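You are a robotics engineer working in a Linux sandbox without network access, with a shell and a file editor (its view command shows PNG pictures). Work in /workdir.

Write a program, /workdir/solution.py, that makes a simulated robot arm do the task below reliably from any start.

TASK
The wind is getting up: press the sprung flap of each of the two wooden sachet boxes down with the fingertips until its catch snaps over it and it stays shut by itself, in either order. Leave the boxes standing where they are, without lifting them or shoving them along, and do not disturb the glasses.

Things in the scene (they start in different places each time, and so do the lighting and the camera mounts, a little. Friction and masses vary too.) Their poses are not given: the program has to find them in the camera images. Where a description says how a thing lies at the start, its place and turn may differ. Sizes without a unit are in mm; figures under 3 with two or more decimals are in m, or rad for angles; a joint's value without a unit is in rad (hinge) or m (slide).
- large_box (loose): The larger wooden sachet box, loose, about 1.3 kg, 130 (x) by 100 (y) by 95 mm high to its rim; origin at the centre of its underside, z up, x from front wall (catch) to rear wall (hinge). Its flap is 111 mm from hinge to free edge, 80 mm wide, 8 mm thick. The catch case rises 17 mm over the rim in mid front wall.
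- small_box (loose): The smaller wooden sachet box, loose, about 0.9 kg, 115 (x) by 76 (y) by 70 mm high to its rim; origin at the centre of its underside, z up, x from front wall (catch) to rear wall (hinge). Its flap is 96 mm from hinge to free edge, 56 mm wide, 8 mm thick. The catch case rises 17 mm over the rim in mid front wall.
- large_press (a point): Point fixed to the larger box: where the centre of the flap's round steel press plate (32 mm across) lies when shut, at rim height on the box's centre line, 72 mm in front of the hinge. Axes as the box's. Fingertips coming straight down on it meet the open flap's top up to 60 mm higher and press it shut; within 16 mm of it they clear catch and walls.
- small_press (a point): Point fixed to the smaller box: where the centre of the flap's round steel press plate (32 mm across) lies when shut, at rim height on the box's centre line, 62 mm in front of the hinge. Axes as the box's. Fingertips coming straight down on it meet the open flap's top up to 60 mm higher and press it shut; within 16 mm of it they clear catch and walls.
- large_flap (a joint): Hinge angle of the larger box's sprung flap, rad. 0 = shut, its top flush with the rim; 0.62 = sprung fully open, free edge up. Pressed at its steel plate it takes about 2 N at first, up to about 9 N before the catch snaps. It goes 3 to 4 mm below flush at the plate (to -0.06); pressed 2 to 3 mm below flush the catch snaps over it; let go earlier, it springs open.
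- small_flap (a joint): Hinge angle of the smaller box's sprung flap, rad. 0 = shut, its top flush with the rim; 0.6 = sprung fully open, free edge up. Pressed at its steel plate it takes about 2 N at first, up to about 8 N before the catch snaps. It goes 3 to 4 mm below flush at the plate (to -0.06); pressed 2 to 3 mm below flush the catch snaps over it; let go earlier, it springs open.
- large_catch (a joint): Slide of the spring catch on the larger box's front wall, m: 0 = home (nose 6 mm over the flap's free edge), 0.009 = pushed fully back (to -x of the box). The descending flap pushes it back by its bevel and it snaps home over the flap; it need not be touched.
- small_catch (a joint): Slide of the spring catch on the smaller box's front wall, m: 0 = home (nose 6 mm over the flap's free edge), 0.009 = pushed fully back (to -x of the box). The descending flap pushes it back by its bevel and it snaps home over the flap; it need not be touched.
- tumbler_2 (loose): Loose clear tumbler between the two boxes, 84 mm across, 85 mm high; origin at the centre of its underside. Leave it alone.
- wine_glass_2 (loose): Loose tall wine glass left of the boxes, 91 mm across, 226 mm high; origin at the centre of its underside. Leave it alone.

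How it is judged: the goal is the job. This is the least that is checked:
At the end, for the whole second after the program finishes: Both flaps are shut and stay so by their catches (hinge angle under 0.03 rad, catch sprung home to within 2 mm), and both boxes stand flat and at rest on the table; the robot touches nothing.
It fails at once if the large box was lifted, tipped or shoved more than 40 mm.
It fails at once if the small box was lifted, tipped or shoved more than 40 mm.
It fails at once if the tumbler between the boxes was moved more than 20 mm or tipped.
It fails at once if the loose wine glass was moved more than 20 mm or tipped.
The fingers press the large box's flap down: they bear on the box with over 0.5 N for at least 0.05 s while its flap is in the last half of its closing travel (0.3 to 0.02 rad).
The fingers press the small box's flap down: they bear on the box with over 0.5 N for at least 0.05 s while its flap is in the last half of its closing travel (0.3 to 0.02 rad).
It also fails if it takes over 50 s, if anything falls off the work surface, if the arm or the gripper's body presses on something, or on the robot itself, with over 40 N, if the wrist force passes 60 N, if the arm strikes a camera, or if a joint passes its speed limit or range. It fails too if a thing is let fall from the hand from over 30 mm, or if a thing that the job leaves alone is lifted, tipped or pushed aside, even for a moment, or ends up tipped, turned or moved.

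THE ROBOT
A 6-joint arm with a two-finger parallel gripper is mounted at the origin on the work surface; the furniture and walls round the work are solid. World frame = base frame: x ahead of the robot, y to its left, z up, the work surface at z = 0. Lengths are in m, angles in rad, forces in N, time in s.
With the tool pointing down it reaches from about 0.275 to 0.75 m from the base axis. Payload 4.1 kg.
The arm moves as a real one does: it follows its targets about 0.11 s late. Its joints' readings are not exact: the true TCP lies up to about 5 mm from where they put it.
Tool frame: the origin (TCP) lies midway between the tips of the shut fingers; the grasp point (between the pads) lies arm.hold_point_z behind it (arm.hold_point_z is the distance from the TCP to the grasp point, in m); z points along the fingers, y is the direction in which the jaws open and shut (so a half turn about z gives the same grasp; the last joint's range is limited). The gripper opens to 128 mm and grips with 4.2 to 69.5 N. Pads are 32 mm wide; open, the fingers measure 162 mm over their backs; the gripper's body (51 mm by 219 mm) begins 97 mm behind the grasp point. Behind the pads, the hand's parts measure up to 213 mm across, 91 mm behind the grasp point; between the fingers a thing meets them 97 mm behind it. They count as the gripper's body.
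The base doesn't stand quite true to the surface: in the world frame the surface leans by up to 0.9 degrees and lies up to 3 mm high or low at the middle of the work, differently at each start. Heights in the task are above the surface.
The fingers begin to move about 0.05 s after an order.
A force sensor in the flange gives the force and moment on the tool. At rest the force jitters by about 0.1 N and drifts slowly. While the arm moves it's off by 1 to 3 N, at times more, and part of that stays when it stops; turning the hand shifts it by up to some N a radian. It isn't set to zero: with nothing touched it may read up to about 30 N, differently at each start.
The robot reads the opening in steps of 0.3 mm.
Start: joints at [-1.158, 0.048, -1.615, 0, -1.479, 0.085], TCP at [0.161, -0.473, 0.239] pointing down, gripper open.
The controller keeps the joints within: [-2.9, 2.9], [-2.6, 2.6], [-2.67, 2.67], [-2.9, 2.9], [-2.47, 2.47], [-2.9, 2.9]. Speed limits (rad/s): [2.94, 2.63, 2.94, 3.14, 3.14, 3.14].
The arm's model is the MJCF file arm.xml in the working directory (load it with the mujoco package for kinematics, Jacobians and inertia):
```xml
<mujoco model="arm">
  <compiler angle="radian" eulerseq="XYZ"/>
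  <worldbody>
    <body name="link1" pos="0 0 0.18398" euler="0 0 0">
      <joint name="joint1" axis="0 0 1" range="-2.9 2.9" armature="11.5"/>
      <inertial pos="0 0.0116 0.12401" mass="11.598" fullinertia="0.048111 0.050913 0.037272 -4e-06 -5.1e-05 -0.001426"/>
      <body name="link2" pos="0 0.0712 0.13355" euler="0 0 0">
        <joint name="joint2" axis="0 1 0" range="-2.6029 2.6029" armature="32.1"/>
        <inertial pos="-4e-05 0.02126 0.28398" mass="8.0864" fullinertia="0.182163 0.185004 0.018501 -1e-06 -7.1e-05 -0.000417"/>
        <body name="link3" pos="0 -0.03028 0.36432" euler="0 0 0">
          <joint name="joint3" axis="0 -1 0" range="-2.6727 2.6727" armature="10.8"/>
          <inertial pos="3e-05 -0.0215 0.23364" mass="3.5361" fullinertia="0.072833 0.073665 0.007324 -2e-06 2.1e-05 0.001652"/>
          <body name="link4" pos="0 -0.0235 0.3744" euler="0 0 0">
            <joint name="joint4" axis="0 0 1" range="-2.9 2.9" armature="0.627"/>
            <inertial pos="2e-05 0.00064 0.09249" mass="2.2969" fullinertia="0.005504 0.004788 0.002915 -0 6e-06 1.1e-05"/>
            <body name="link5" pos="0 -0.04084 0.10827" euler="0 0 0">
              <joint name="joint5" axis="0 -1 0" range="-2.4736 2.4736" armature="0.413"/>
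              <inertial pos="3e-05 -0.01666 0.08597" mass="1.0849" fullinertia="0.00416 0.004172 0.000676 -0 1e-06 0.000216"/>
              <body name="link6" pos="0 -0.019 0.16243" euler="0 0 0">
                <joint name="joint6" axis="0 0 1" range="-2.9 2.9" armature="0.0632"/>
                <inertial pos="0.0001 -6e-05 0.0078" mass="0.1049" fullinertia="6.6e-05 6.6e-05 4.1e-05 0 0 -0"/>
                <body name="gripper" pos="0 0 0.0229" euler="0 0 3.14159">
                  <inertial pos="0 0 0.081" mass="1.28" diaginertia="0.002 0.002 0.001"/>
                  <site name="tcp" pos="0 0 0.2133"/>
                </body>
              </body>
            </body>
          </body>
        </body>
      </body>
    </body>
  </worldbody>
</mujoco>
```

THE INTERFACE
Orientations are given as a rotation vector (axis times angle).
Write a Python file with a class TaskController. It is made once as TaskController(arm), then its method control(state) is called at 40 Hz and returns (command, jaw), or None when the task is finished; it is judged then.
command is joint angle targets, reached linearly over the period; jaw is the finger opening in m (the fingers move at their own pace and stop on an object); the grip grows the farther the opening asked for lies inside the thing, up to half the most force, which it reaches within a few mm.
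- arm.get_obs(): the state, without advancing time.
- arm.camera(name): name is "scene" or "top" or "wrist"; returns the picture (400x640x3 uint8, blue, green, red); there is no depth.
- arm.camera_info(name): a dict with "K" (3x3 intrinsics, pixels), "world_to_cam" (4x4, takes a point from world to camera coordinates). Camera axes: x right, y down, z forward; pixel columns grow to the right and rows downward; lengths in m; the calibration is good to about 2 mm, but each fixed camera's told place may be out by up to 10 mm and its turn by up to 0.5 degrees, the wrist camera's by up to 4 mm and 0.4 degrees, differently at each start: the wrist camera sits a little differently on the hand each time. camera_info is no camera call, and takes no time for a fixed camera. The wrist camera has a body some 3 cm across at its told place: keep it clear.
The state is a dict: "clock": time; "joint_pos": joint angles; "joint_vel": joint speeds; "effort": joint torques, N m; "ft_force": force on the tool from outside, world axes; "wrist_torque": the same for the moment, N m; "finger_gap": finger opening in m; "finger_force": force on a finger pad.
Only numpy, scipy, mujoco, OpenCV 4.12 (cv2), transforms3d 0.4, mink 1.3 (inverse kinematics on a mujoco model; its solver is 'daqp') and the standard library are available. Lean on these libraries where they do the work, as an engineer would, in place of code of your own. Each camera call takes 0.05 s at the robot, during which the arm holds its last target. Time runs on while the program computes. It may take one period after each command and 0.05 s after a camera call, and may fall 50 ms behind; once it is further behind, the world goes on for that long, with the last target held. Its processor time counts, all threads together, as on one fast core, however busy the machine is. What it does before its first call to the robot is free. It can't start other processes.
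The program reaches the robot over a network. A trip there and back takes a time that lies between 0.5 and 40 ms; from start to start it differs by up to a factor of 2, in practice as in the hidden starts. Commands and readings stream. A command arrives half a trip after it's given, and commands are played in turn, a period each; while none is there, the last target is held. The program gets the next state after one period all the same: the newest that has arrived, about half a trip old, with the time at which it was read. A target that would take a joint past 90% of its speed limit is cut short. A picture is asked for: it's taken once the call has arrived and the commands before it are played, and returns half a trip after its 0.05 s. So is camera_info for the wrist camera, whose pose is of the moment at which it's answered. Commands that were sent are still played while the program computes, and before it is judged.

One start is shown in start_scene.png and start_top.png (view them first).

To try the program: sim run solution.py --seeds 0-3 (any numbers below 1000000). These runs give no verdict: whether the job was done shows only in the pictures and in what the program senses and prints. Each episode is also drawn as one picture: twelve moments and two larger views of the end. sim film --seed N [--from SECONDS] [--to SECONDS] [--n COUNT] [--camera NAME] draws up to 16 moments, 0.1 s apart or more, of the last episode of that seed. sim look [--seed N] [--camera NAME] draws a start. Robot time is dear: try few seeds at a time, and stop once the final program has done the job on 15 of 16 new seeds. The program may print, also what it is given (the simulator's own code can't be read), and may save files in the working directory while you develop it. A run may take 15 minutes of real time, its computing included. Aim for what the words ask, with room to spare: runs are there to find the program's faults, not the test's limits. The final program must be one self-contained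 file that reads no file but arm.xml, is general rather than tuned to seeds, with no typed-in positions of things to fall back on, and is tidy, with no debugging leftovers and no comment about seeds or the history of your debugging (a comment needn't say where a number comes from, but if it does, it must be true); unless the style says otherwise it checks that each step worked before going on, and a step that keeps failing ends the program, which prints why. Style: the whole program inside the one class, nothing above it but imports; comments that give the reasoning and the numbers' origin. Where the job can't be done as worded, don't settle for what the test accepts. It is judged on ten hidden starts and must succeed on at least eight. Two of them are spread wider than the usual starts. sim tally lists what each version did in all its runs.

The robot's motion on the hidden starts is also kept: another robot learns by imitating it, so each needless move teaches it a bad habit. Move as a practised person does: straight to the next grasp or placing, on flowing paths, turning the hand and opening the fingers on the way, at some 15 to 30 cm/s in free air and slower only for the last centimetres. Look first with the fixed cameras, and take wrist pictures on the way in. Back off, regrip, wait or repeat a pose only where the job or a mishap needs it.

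View /workdir/start_scene.png

View /workdir/start_top.png

```bash
cd /workdir; ls -la; sim --help; sim run --help; sim look --help; sim film --help; nproc
```

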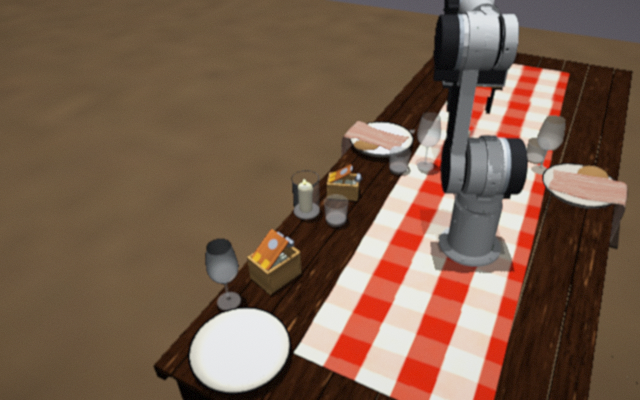

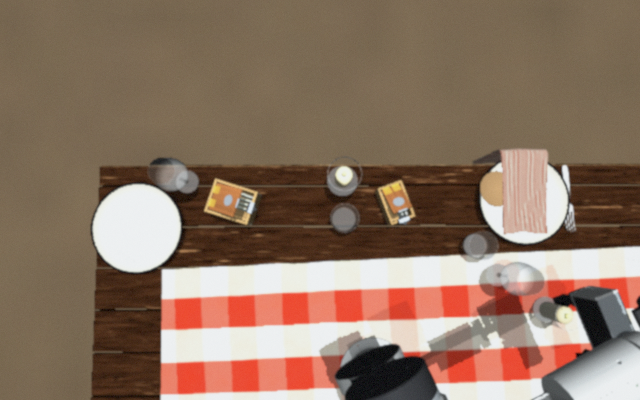

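```text
total 752
drwxr-xr-x  3 agent agent   4096 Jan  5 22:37 .
drwxr-xr-x 23 root  root    4096 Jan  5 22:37 ..
-rw-r--r--  1 agent agent   2093 Jan  1  1970 arm.xml
drwxr-xr-x  2 agent agent   4096 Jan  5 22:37 pics
-rw-r--r--  1 agent agent 381407 Jan  1  1970 start_scene.png
-rw-r--r--  1 agent agent 364594 Jan  1  1970 start_top.png
usage: sim [-h] {run,look,film,tally} ...

positional arguments:
  {run,look,film,tally}

options:
  -h, --help            show this help message and exit
usage: sim run [-h] [--seeds SEEDS] [--film] program

positional arguments:
  program

options:
  -h, --help     show this help message and exit
  --seeds SEEDS
  --film
usage: sim look [-h] [--seed SEED] [--camera CAMERA]

options:
  -h, --help       show this help message and exit
  --seed SEED
  --camera CAMERA
usage: sim film [-h] [--seed SEED] [--from START] [--to STOP] [--n N]
                [--camera CAMERA]

options:
  -h, --help       show this help message and exit
  --seed SEED
  --from START
  --to STOP
  --n N
  --camera CAMERA
4
```

```bash
cd /workdir; for s in 0 1 2 3 4 5 6 7; do sim look --seed $s --camera top; done; sim look --seed 0 --camera wrist; sim look --seed 1; ls -la pics; sim tally
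```

```text
picture: /workdir/pics/look_1.png
picture: /workdir/pics/look_2.png
picture: /workdir/pics/look_3.png
picture: /workdir/pics/look_4.png
picture: /workdir/pics/look_5.png
picture: /workdir/pics/look_6.png
picture: /workdir/pics/look_7.png
picture: /workdir/pics/look_8.png
picture: /workdir/pics/look_9.png
picture: /workdir/pics/look_10.png
total 3560
drwxr-xr-x 2 agent agent   4096 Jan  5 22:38 .
drwxr-xr-x 3 agent agent   4096 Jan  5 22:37 ..
-rw-r--r-- 1 agent agent 361892 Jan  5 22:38 look_1.png
-rw-r--r-- 1 agent agent 383575 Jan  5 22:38 look_10.png
-rw-r--r-- 1 agent agent 365644 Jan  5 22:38 look_2.png
-rw-r--r-- 1 agent agent 366758 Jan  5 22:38 look_3.png
-rw-r--r-- 1 agent agent 365187 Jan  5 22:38 look_4.png
-rw-r--r-- 1 agent agent 363274 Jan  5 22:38 look_5.png
-rw-r--r-- 1 agent agent 365323 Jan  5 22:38 look_6.png
-rw-r--r-- 1 agent agent 353068 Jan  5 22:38 look_7.png
-rw-r--r-- 1 agent agent 367953 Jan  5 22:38 look_8.png
-rw-r--r-- 1 agent agent 320979 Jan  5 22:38 look_9.png
no runs yet
```

```bash
cd /workdir; python3 -c "
import cv2,numpy as np
I=[cv2.imread(f'pics/look_{i}.png') for i in range(1,11)]
cv2.imwrite('m.png',np.vstack([np.hstack(I[i:i+2]) for i in range(0,10,2)]))"
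```

View /workdir/m.png

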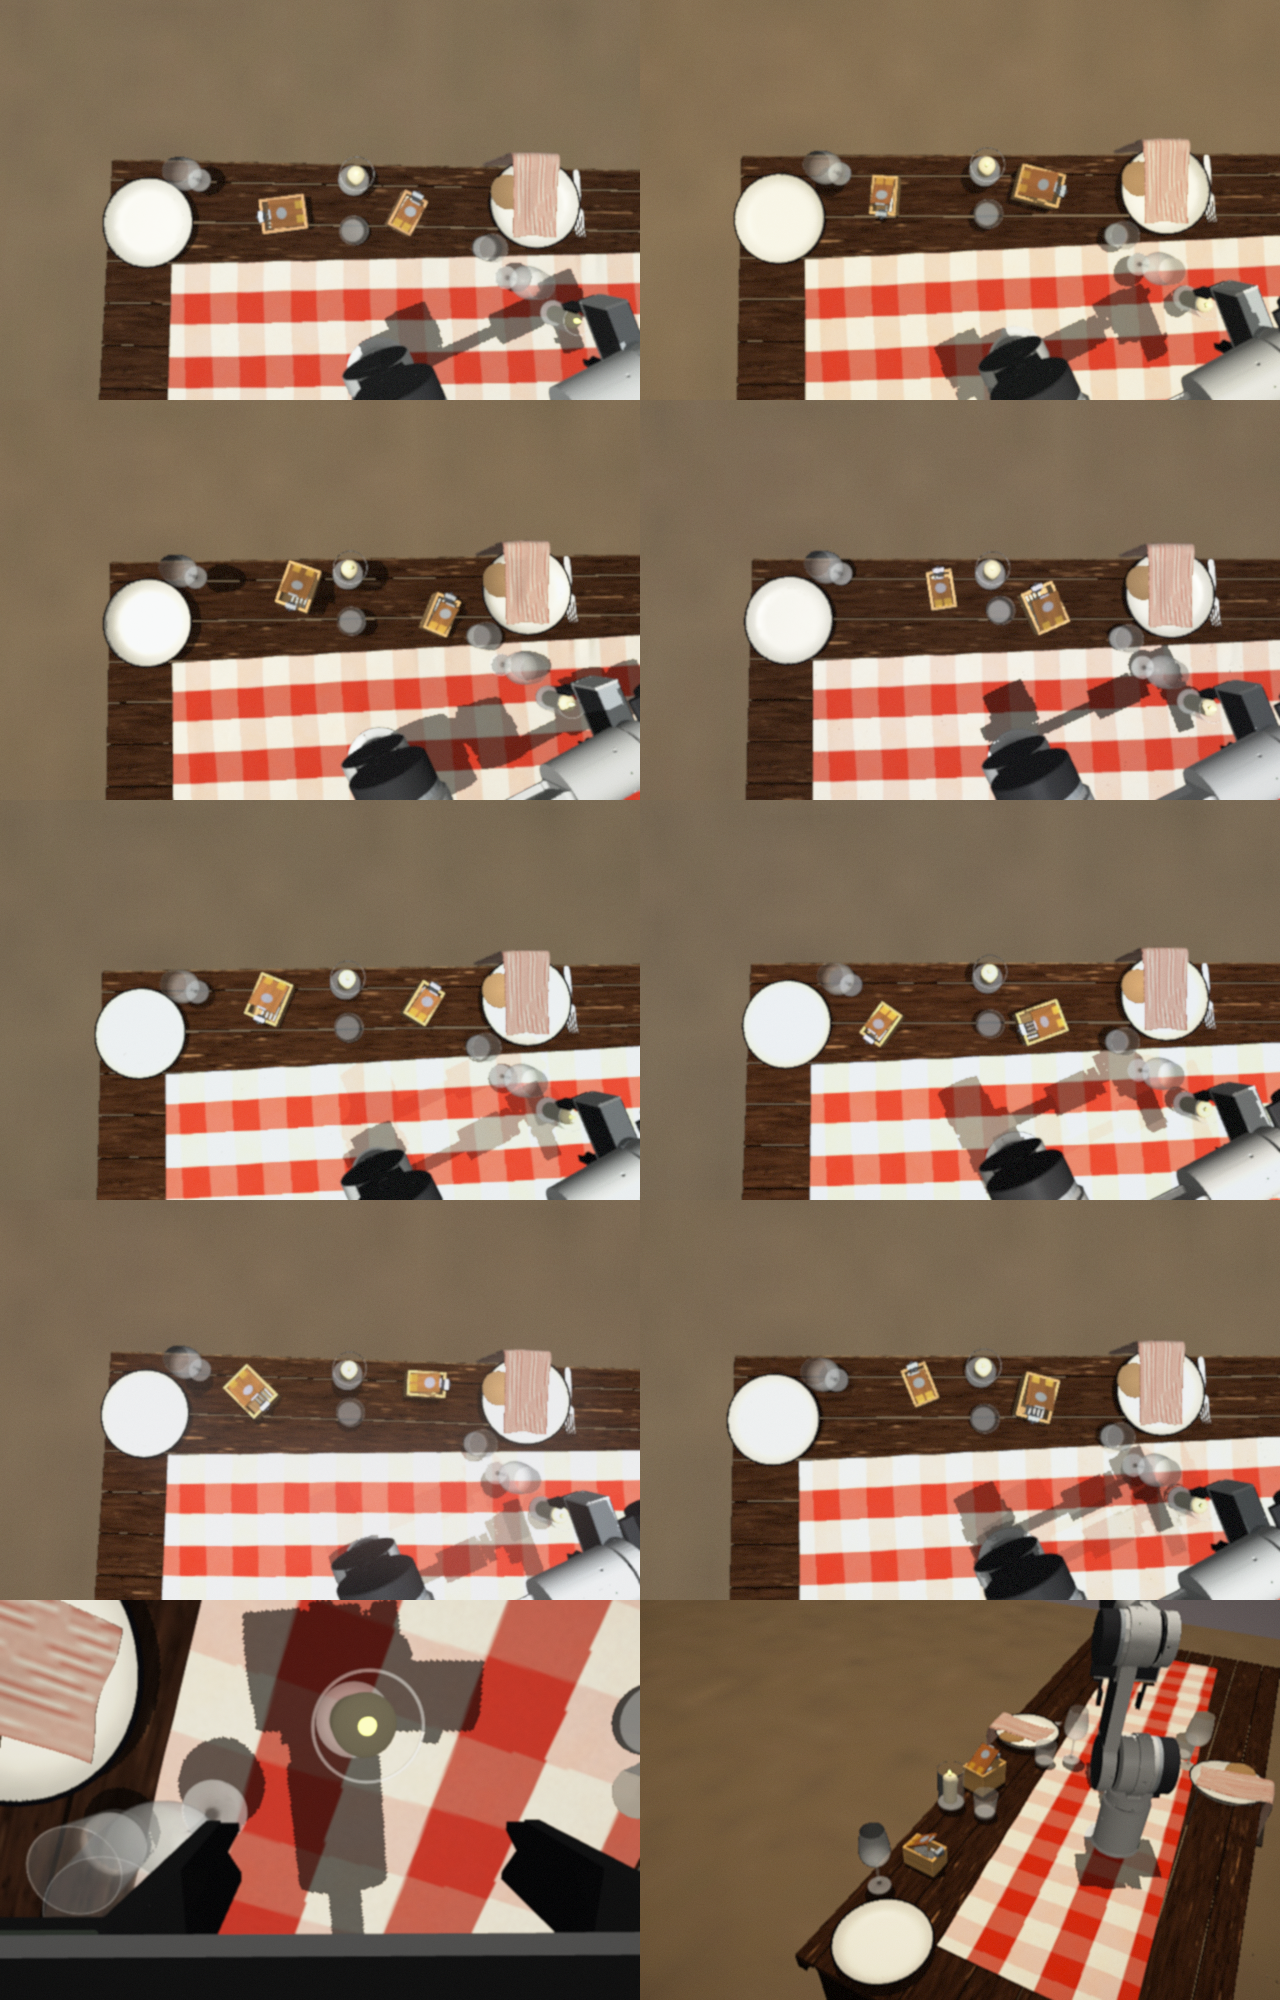

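```bash
cd /workdir; mkdir -p data; cat > probe.py <<'E'
import numpy as np, pickle, time, os
class TaskController:
    def __init__(s, arm): s.arm=arm
    def control(s, st):
        d={n:(s.arm.camera(n), s.arm.camera_info(n)) for n in ('top','scene','wrist')}
        d['st']=st
        k='%06d'%(int(abs(np.array(d['top'][1]['world_to_cam'])[0,3])*1e9)%1000000)
        pickle.dump(d,open(f'data/p_{k}.pkl','wb'))
        print(k)
        return None
E
sim run probe.py --seeds 0-7; ls data; python3 -c "
import pickle,glob,numpy as np
np.set_printoptions(precision=4,suppress=True)
for f in glob.glob('data/p_*')[:2]:
    d=pickle.load(open(f,'rb'));print(d['st'])
    for n in ('top','scene','wrist'): print(n,d[n][1]['K'],np.linalg.inv(d[n][1]['world_to_cam']),sep='\n')
"
```

```text
seed 0: ran (1.59 s)
  peaks (forces smoothed over 0.04 s; joint_speed as a share of its limit): {'wrist_N': 0.03, 'joint_speed': 0.0}
  printed:
    487977
seed 1: ran (1.58 s)
  peaks (forces smoothed over 0.04 s; joint_speed as a share of its limit): {'wrist_N': 0.03, 'joint_speed': 0.0}
  printed:
    439370
seed 2: ran (1.55 s)
  peaks (forces smoothed over 0.04 s; joint_speed as a share of its limit): {'wrist_N': 0.03, 'joint_speed': 0.0}
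  printed:
    714464
seed 3: ran (1.54 s)
  peaks (forces smoothed over 0.04 s; joint_speed as a share of its limit): {'wrist_N': 0.03, 'joint_speed': 0.0}
  printed:
    735565
seed 4: ran (1.53 s)
  peaks (forces smoothed over 0.04 s; joint_speed as a share of its limit): {'wrist_N': 0.03, 'joint_speed': 0.0}
  printed:
    099236
seed 5: ran (1.56 s)
  peaks (forces smoothed over 0.04 s; joint_speed as a share of its limit): {'wrist_N': 0.03, 'joint_speed': 0.0}
  printed:
    324655
seed 6: ran (1.56 s)
  peaks (forces smoothed over 0.04 s; joint_speed as a share of its limit): {'wrist_N': 0.05, 'joint_speed': 0.0}
  printed:
    808960
seed 7: ran (1.57 s)
  peaks (forces smoothed over 0.04 s; joint_speed as a share of its limit): {'wrist_N': 0.03, 'joint_speed': 0.0}
  printed:
    673565
8 run
p_099236.pkl
p_324655.pkl
p_439370.pkl
p_487977.pkl
p_673565.pkl
p_714464.pkl
p_735565.pkl
p_808960.pkl
{'clock': 0.0, 'joint_pos': array([-1.1581,  0.0486, -1.6145,  0.0001, -1.4789,  0.0849]), 'joint_vel': array([-0.    ,  0.0003, -0.001 ,  0.0004,  0.0016,  0.0012]), 'effort': array([  0.424 , -32.5258,  32.2074,  -1.3937,   0.1055,   0.0629]), 'ft_force': array([ 0.709 , -5.973 , -2.5211]), 'wrist_torque': array([0.0165, 0.002 , 0.009 ]), 'finger_force': 0.0, 'finger_gap': 0.128512}
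top
[[452.032    0.     323.9789]
 [  0.     452.032  204.0782]
 [  0.       0.       1.    ]]
[[-0.0191 -0.9993  0.0336  0.4188]
 [-0.9998  0.019  -0.0048  0.1642]
 [ 0.0041 -0.0337 -0.9994  1.3905]
 [ 0.      0.      0.      1.    ]]
scene
[[504.2861   0.     315.6167]
 [  0.     504.2861 204.9244]
 [  0.       0.       1.    ]]
[[-0.8792 -0.3114  0.3606 -0.0951]
 [-0.4764  0.5649 -0.6737  1.3109]
 [ 0.0061 -0.7641 -0.645   1.1593]
 [ 0.      0.      0.      1.    ]]
wrist
[[415.7953   0.     323.4047]
 [  0.     415.7953 195.611 ]
 [  0.       0.       1.    ]]
[[-0.9468 -0.3135 -0.0723  0.2054]
 [-0.3217  0.9231  0.2107 -0.5308]
 [ 0.0007  0.2228 -0.9749  0.431 ]
 [ 0.      0.      0.      1.    ]]
{'clock': 0.0, 'joint_pos': array([-1.1581,  0.0482, -1.6145,  0.0001, -1.4789,  0.0849]), 'joint_vel': array([ 0.0004,  0.0015, -0.0005, -0.0011,  0.0002, -0.    ]), 'effort': array([ -0.208 , -36.5278,  32.1392,  -1.4251,  -0.0072,   0.0315]), 'ft_force': array([ 1.0944, -6.7735, -1.4114]), 'wrist_torque': array([-0.4684, -0.0358, -0.1978]), 'finger_force': 0.0, 'finger_gap': 0.128512}
top
[[452.032    0.     323.9789]
 [  0.     452.032  204.0782]
 [  0.       0.       1.    ]]
[[-0.0226 -0.9966  0.079   0.3806]
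 [-0.9997  0.0233  0.0087  0.1419]
 [-0.0105 -0.0787 -0.9968  1.4148]
 [ 0.      0.      0.      1.    ]]
scene
[[504.2861   0.     315.6167]
 [  0.     504.2861 204.9244]
 [  0.       0.       1.    ]]
[[-0.8796 -0.2915  0.3759 -0.1182]
 [-0.4755  0.5608 -0.6779  1.3056]
 [-0.0132 -0.775  -0.6318  1.1681]
 [ 0.      0.      0.      1.    ]]
wrist
[[415.7953   0.     323.4047]
 [  0.     415.7953 195.611 ]
 [  0.       0.       1.    ]]
[[-0.9468 -0.3135 -0.0721  0.2054]
 [-0.3217  0.9232  0.2104 -0.5307]
 [ 0.0006  0.2224 -0.975   0.4312]
 [ 0.      0.      0.      1.    ]]
```

```bash
cd /workdir; cat > v.py <<'E'
import pickle,glob,numpy as np,cv2,mujoco
np.set_printoptions(precision=4,suppress=True)
m=mujoco.MjModel.from_xml_path('arm.xml');D=mujoco.MjData(m)
rows=[]
for f in sorted(glob.glob('data/p_*')):
    d=pickle.load(open(f,'rb'))
    D.qpos[:]=d['st']['joint_pos'];mujoco.mj_kinematics(m,D)
    T=np.eye(4);T[:3,:3]=D.site_xmat[0].reshape(3,3);T[:3,3]=D.site_xpos[0]
    X=np.linalg.inv(T)@np.linalg.inv(d['wrist'][1]['world_to_cam'])
    print(X[:3].ravel())
    im=d['top'][0];h=cv2.cvtColor(im,cv2.COLOR_BGR2HSV)
    k=cv2.inRange(h,(8,120,130),(32,255,255));k=cv2.morphologyEx(k,cv2.MORPH_CLOSE,np.ones((5,5)))
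    n,l,s,c=cv2.connectedComponentsWithStats(k)
    r=[]
    for i in np.argsort(-s[:,4])[1:]:
        if c[i][0]>470 or c[i][1]<150 or len(r)>=4: continue
        K=d['top'][1]['K'];W=np.linalg.inv(d['top'][1]['world_to_cam'])
        ray=W[:3,:3]@np.linalg.solve(K,[*c[i],1]);p=W[:3,3]+ray*(0.09-W[2,3])/ray[2];print('   ',p)
        r.append(cv2.resize(cv2.getRectSubPix(im,(80,80),tuple(np.round(c[i])+.5)),None,fx=3,fy=3,interpolation=cv2.INTER_CUBIC))
        u=d['scene'][1]['K']@(d['scene'][1]['world_to_cam']@[*p,1])[:3];u=u[:2]/u[2]
        r.append(cv2.resize(cv2.getRectSubPix(d['scene'][0],(80,80),tuple(np.round(u)+.5)),None,fx=3,fy=3,interpolation=cv2.INTER_CUBIC))
    rows.append(np.hstack(r))
print(T)
cv2.imwrite('m.png',np.vstack([np.hstack(rows[i:i+2]) for i in range(0,8,2)]))
E
python3 v.py
```

View /workdir/m.png

```text
[-0.0003 -0.975  -0.2223  0.0686  1.     -0.0004  0.0006 -0.0236 -0.0007
 -0.2223  0.975  -0.1927]
    [0.5367 0.3086 0.09  ]
    [ 0.4832 -0.1348  0.09  ]
[-0.0003 -0.975  -0.2223  0.0686  1.     -0.0004  0.0006 -0.0236 -0.0007
 -0.2223  0.975  -0.1927]
    [ 0.435  -0.0872  0.09  ]
    [0.4469 0.3951 0.09  ]
[-0.0002 -0.975  -0.2223  0.0686  1.     -0.0004  0.0006 -0.0236 -0.0007
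 -0.2223  0.975  -0.1927]
    [ 0.5133 -0.0557  0.09  ]
    [0.5013 0.3887 0.09  ]
[-0.0003 -0.975  -0.2223  0.0686  1.     -0.0004  0.0006 -0.0236 -0.0007
 -0.2223  0.975  -0.1927]
    [0.4777 0.2772 0.09  ]
    [ 0.4595 -0.0692  0.09  ]
[-0.0003 -0.975  -0.2223  0.0686  1.     -0.0004  0.0006 -0.0236 -0.0007
 -0.2223  0.975  -0.1927]
    [ 0.5084 -0.085   0.09  ]
    [0.5257 0.2569 0.09  ]
[-0.0003 -0.975  -0.2223  0.0686  1.     -0.0004  0.0006 -0.0236 -0.0007
 -0.2223  0.975  -0.1927]
    [0.56   0.2346 0.09  ]
    [ 0.4347 -0.1771  0.09  ]
[-0.0003 -0.975  -0.2223  0.0686  1.     -0.0004  0.0006 -0.0236 -0.0007
 -0.2223  0.975  -0.1927]
    [ 0.4497 -0.0957  0.09  ]
    [0.507  0.2202 0.09  ]
[-0.0002 -0.975  -0.2223  0.0686  1.     -0.0004  0.0006 -0.0236 -0.0007
 -0.2223  0.975  -0.1927]
    [0.5232 0.3813 0.09  ]
    [ 0.5472 -0.1445  0.09  ]
[[ 0.3219 -0.9468  0.      0.161 ]
 [-0.9468 -0.3219  0.0001 -0.4733]
 [-0.0001 -0.0001 -1.      0.2385]
 [ 0.      0.      0.      1.    ]]
```

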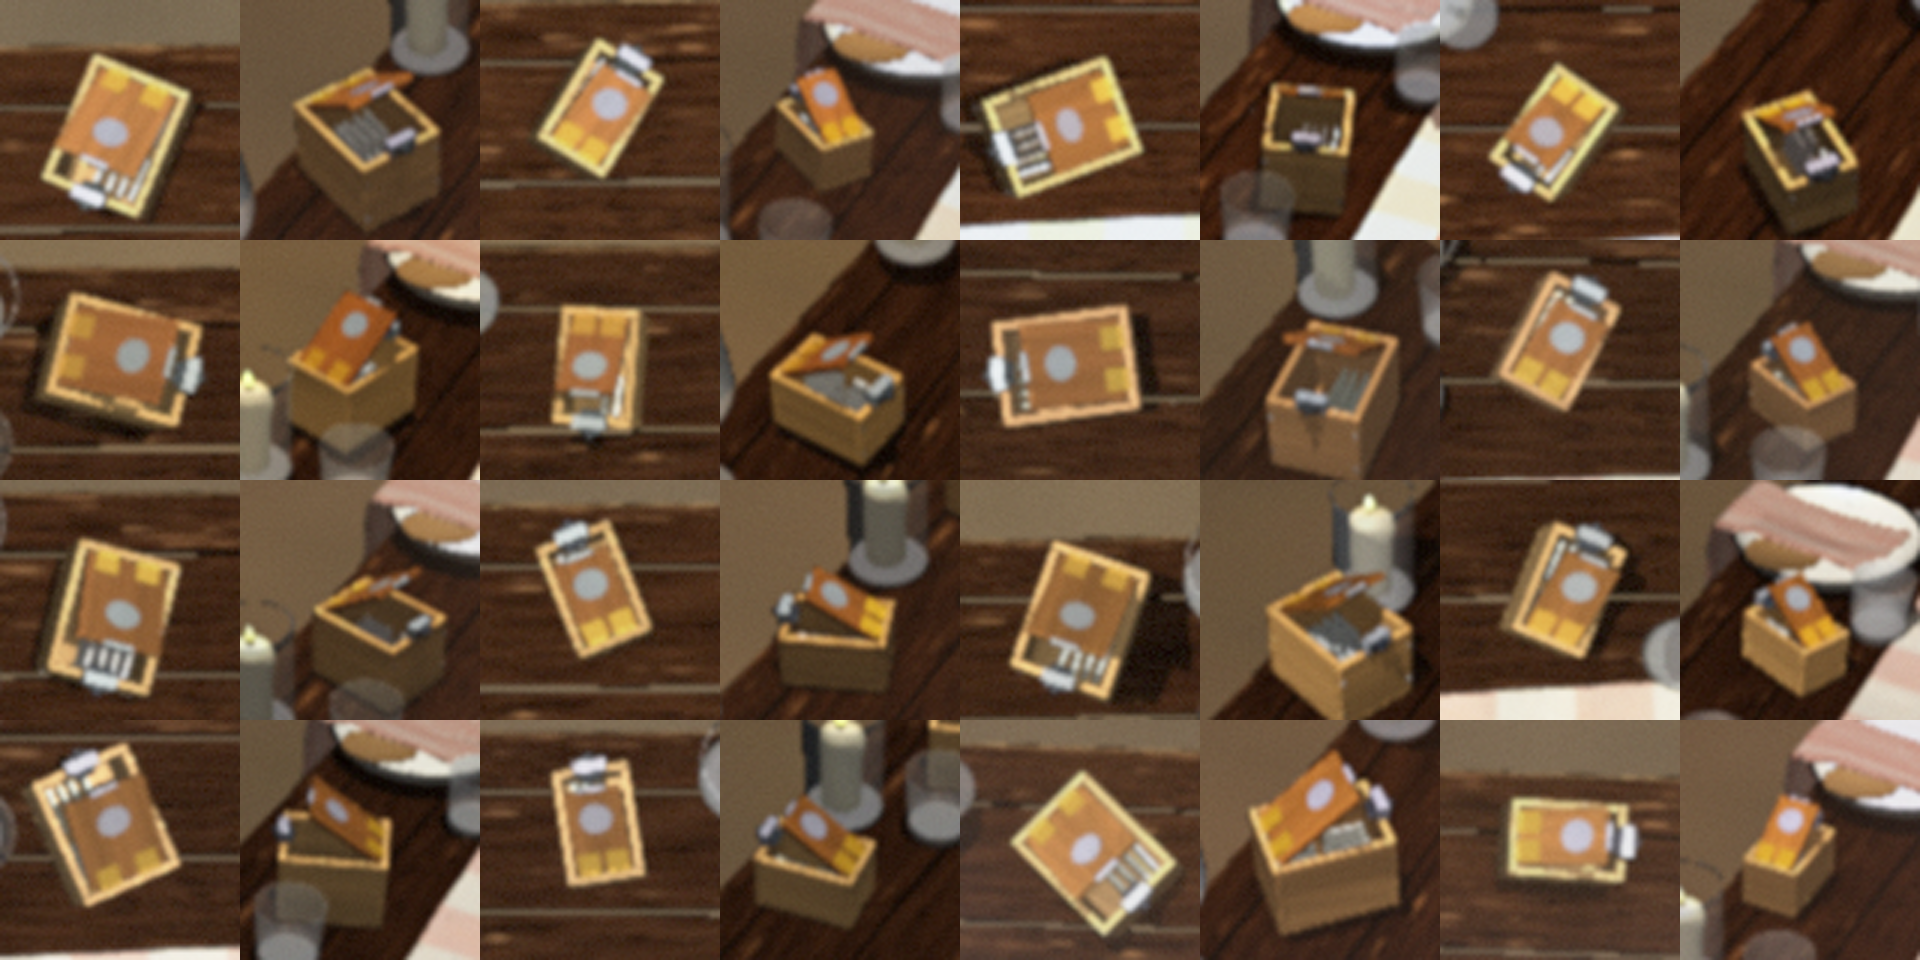

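```bash
cd /workdir; mkdir -p looks; for s in $(seq 8 55); do f=$(sim look --seed $s --camera top | awk '{print $2}'); cp $f looks/top_$s.png; done; python3 -c "
import cv2,numpy as np
I=[cv2.putText(cv2.imread(f'looks/top_{i}.png')[130:300,120:560].copy(),str(i),(5,20),0,.6,(255,255,255),2) for i in range(8,56)]
cv2.imwrite('m.png',np.vstack([np.hstack(I[i:i+4]) for i in range(0,48,4)]))"
```

View /workdir/m.png

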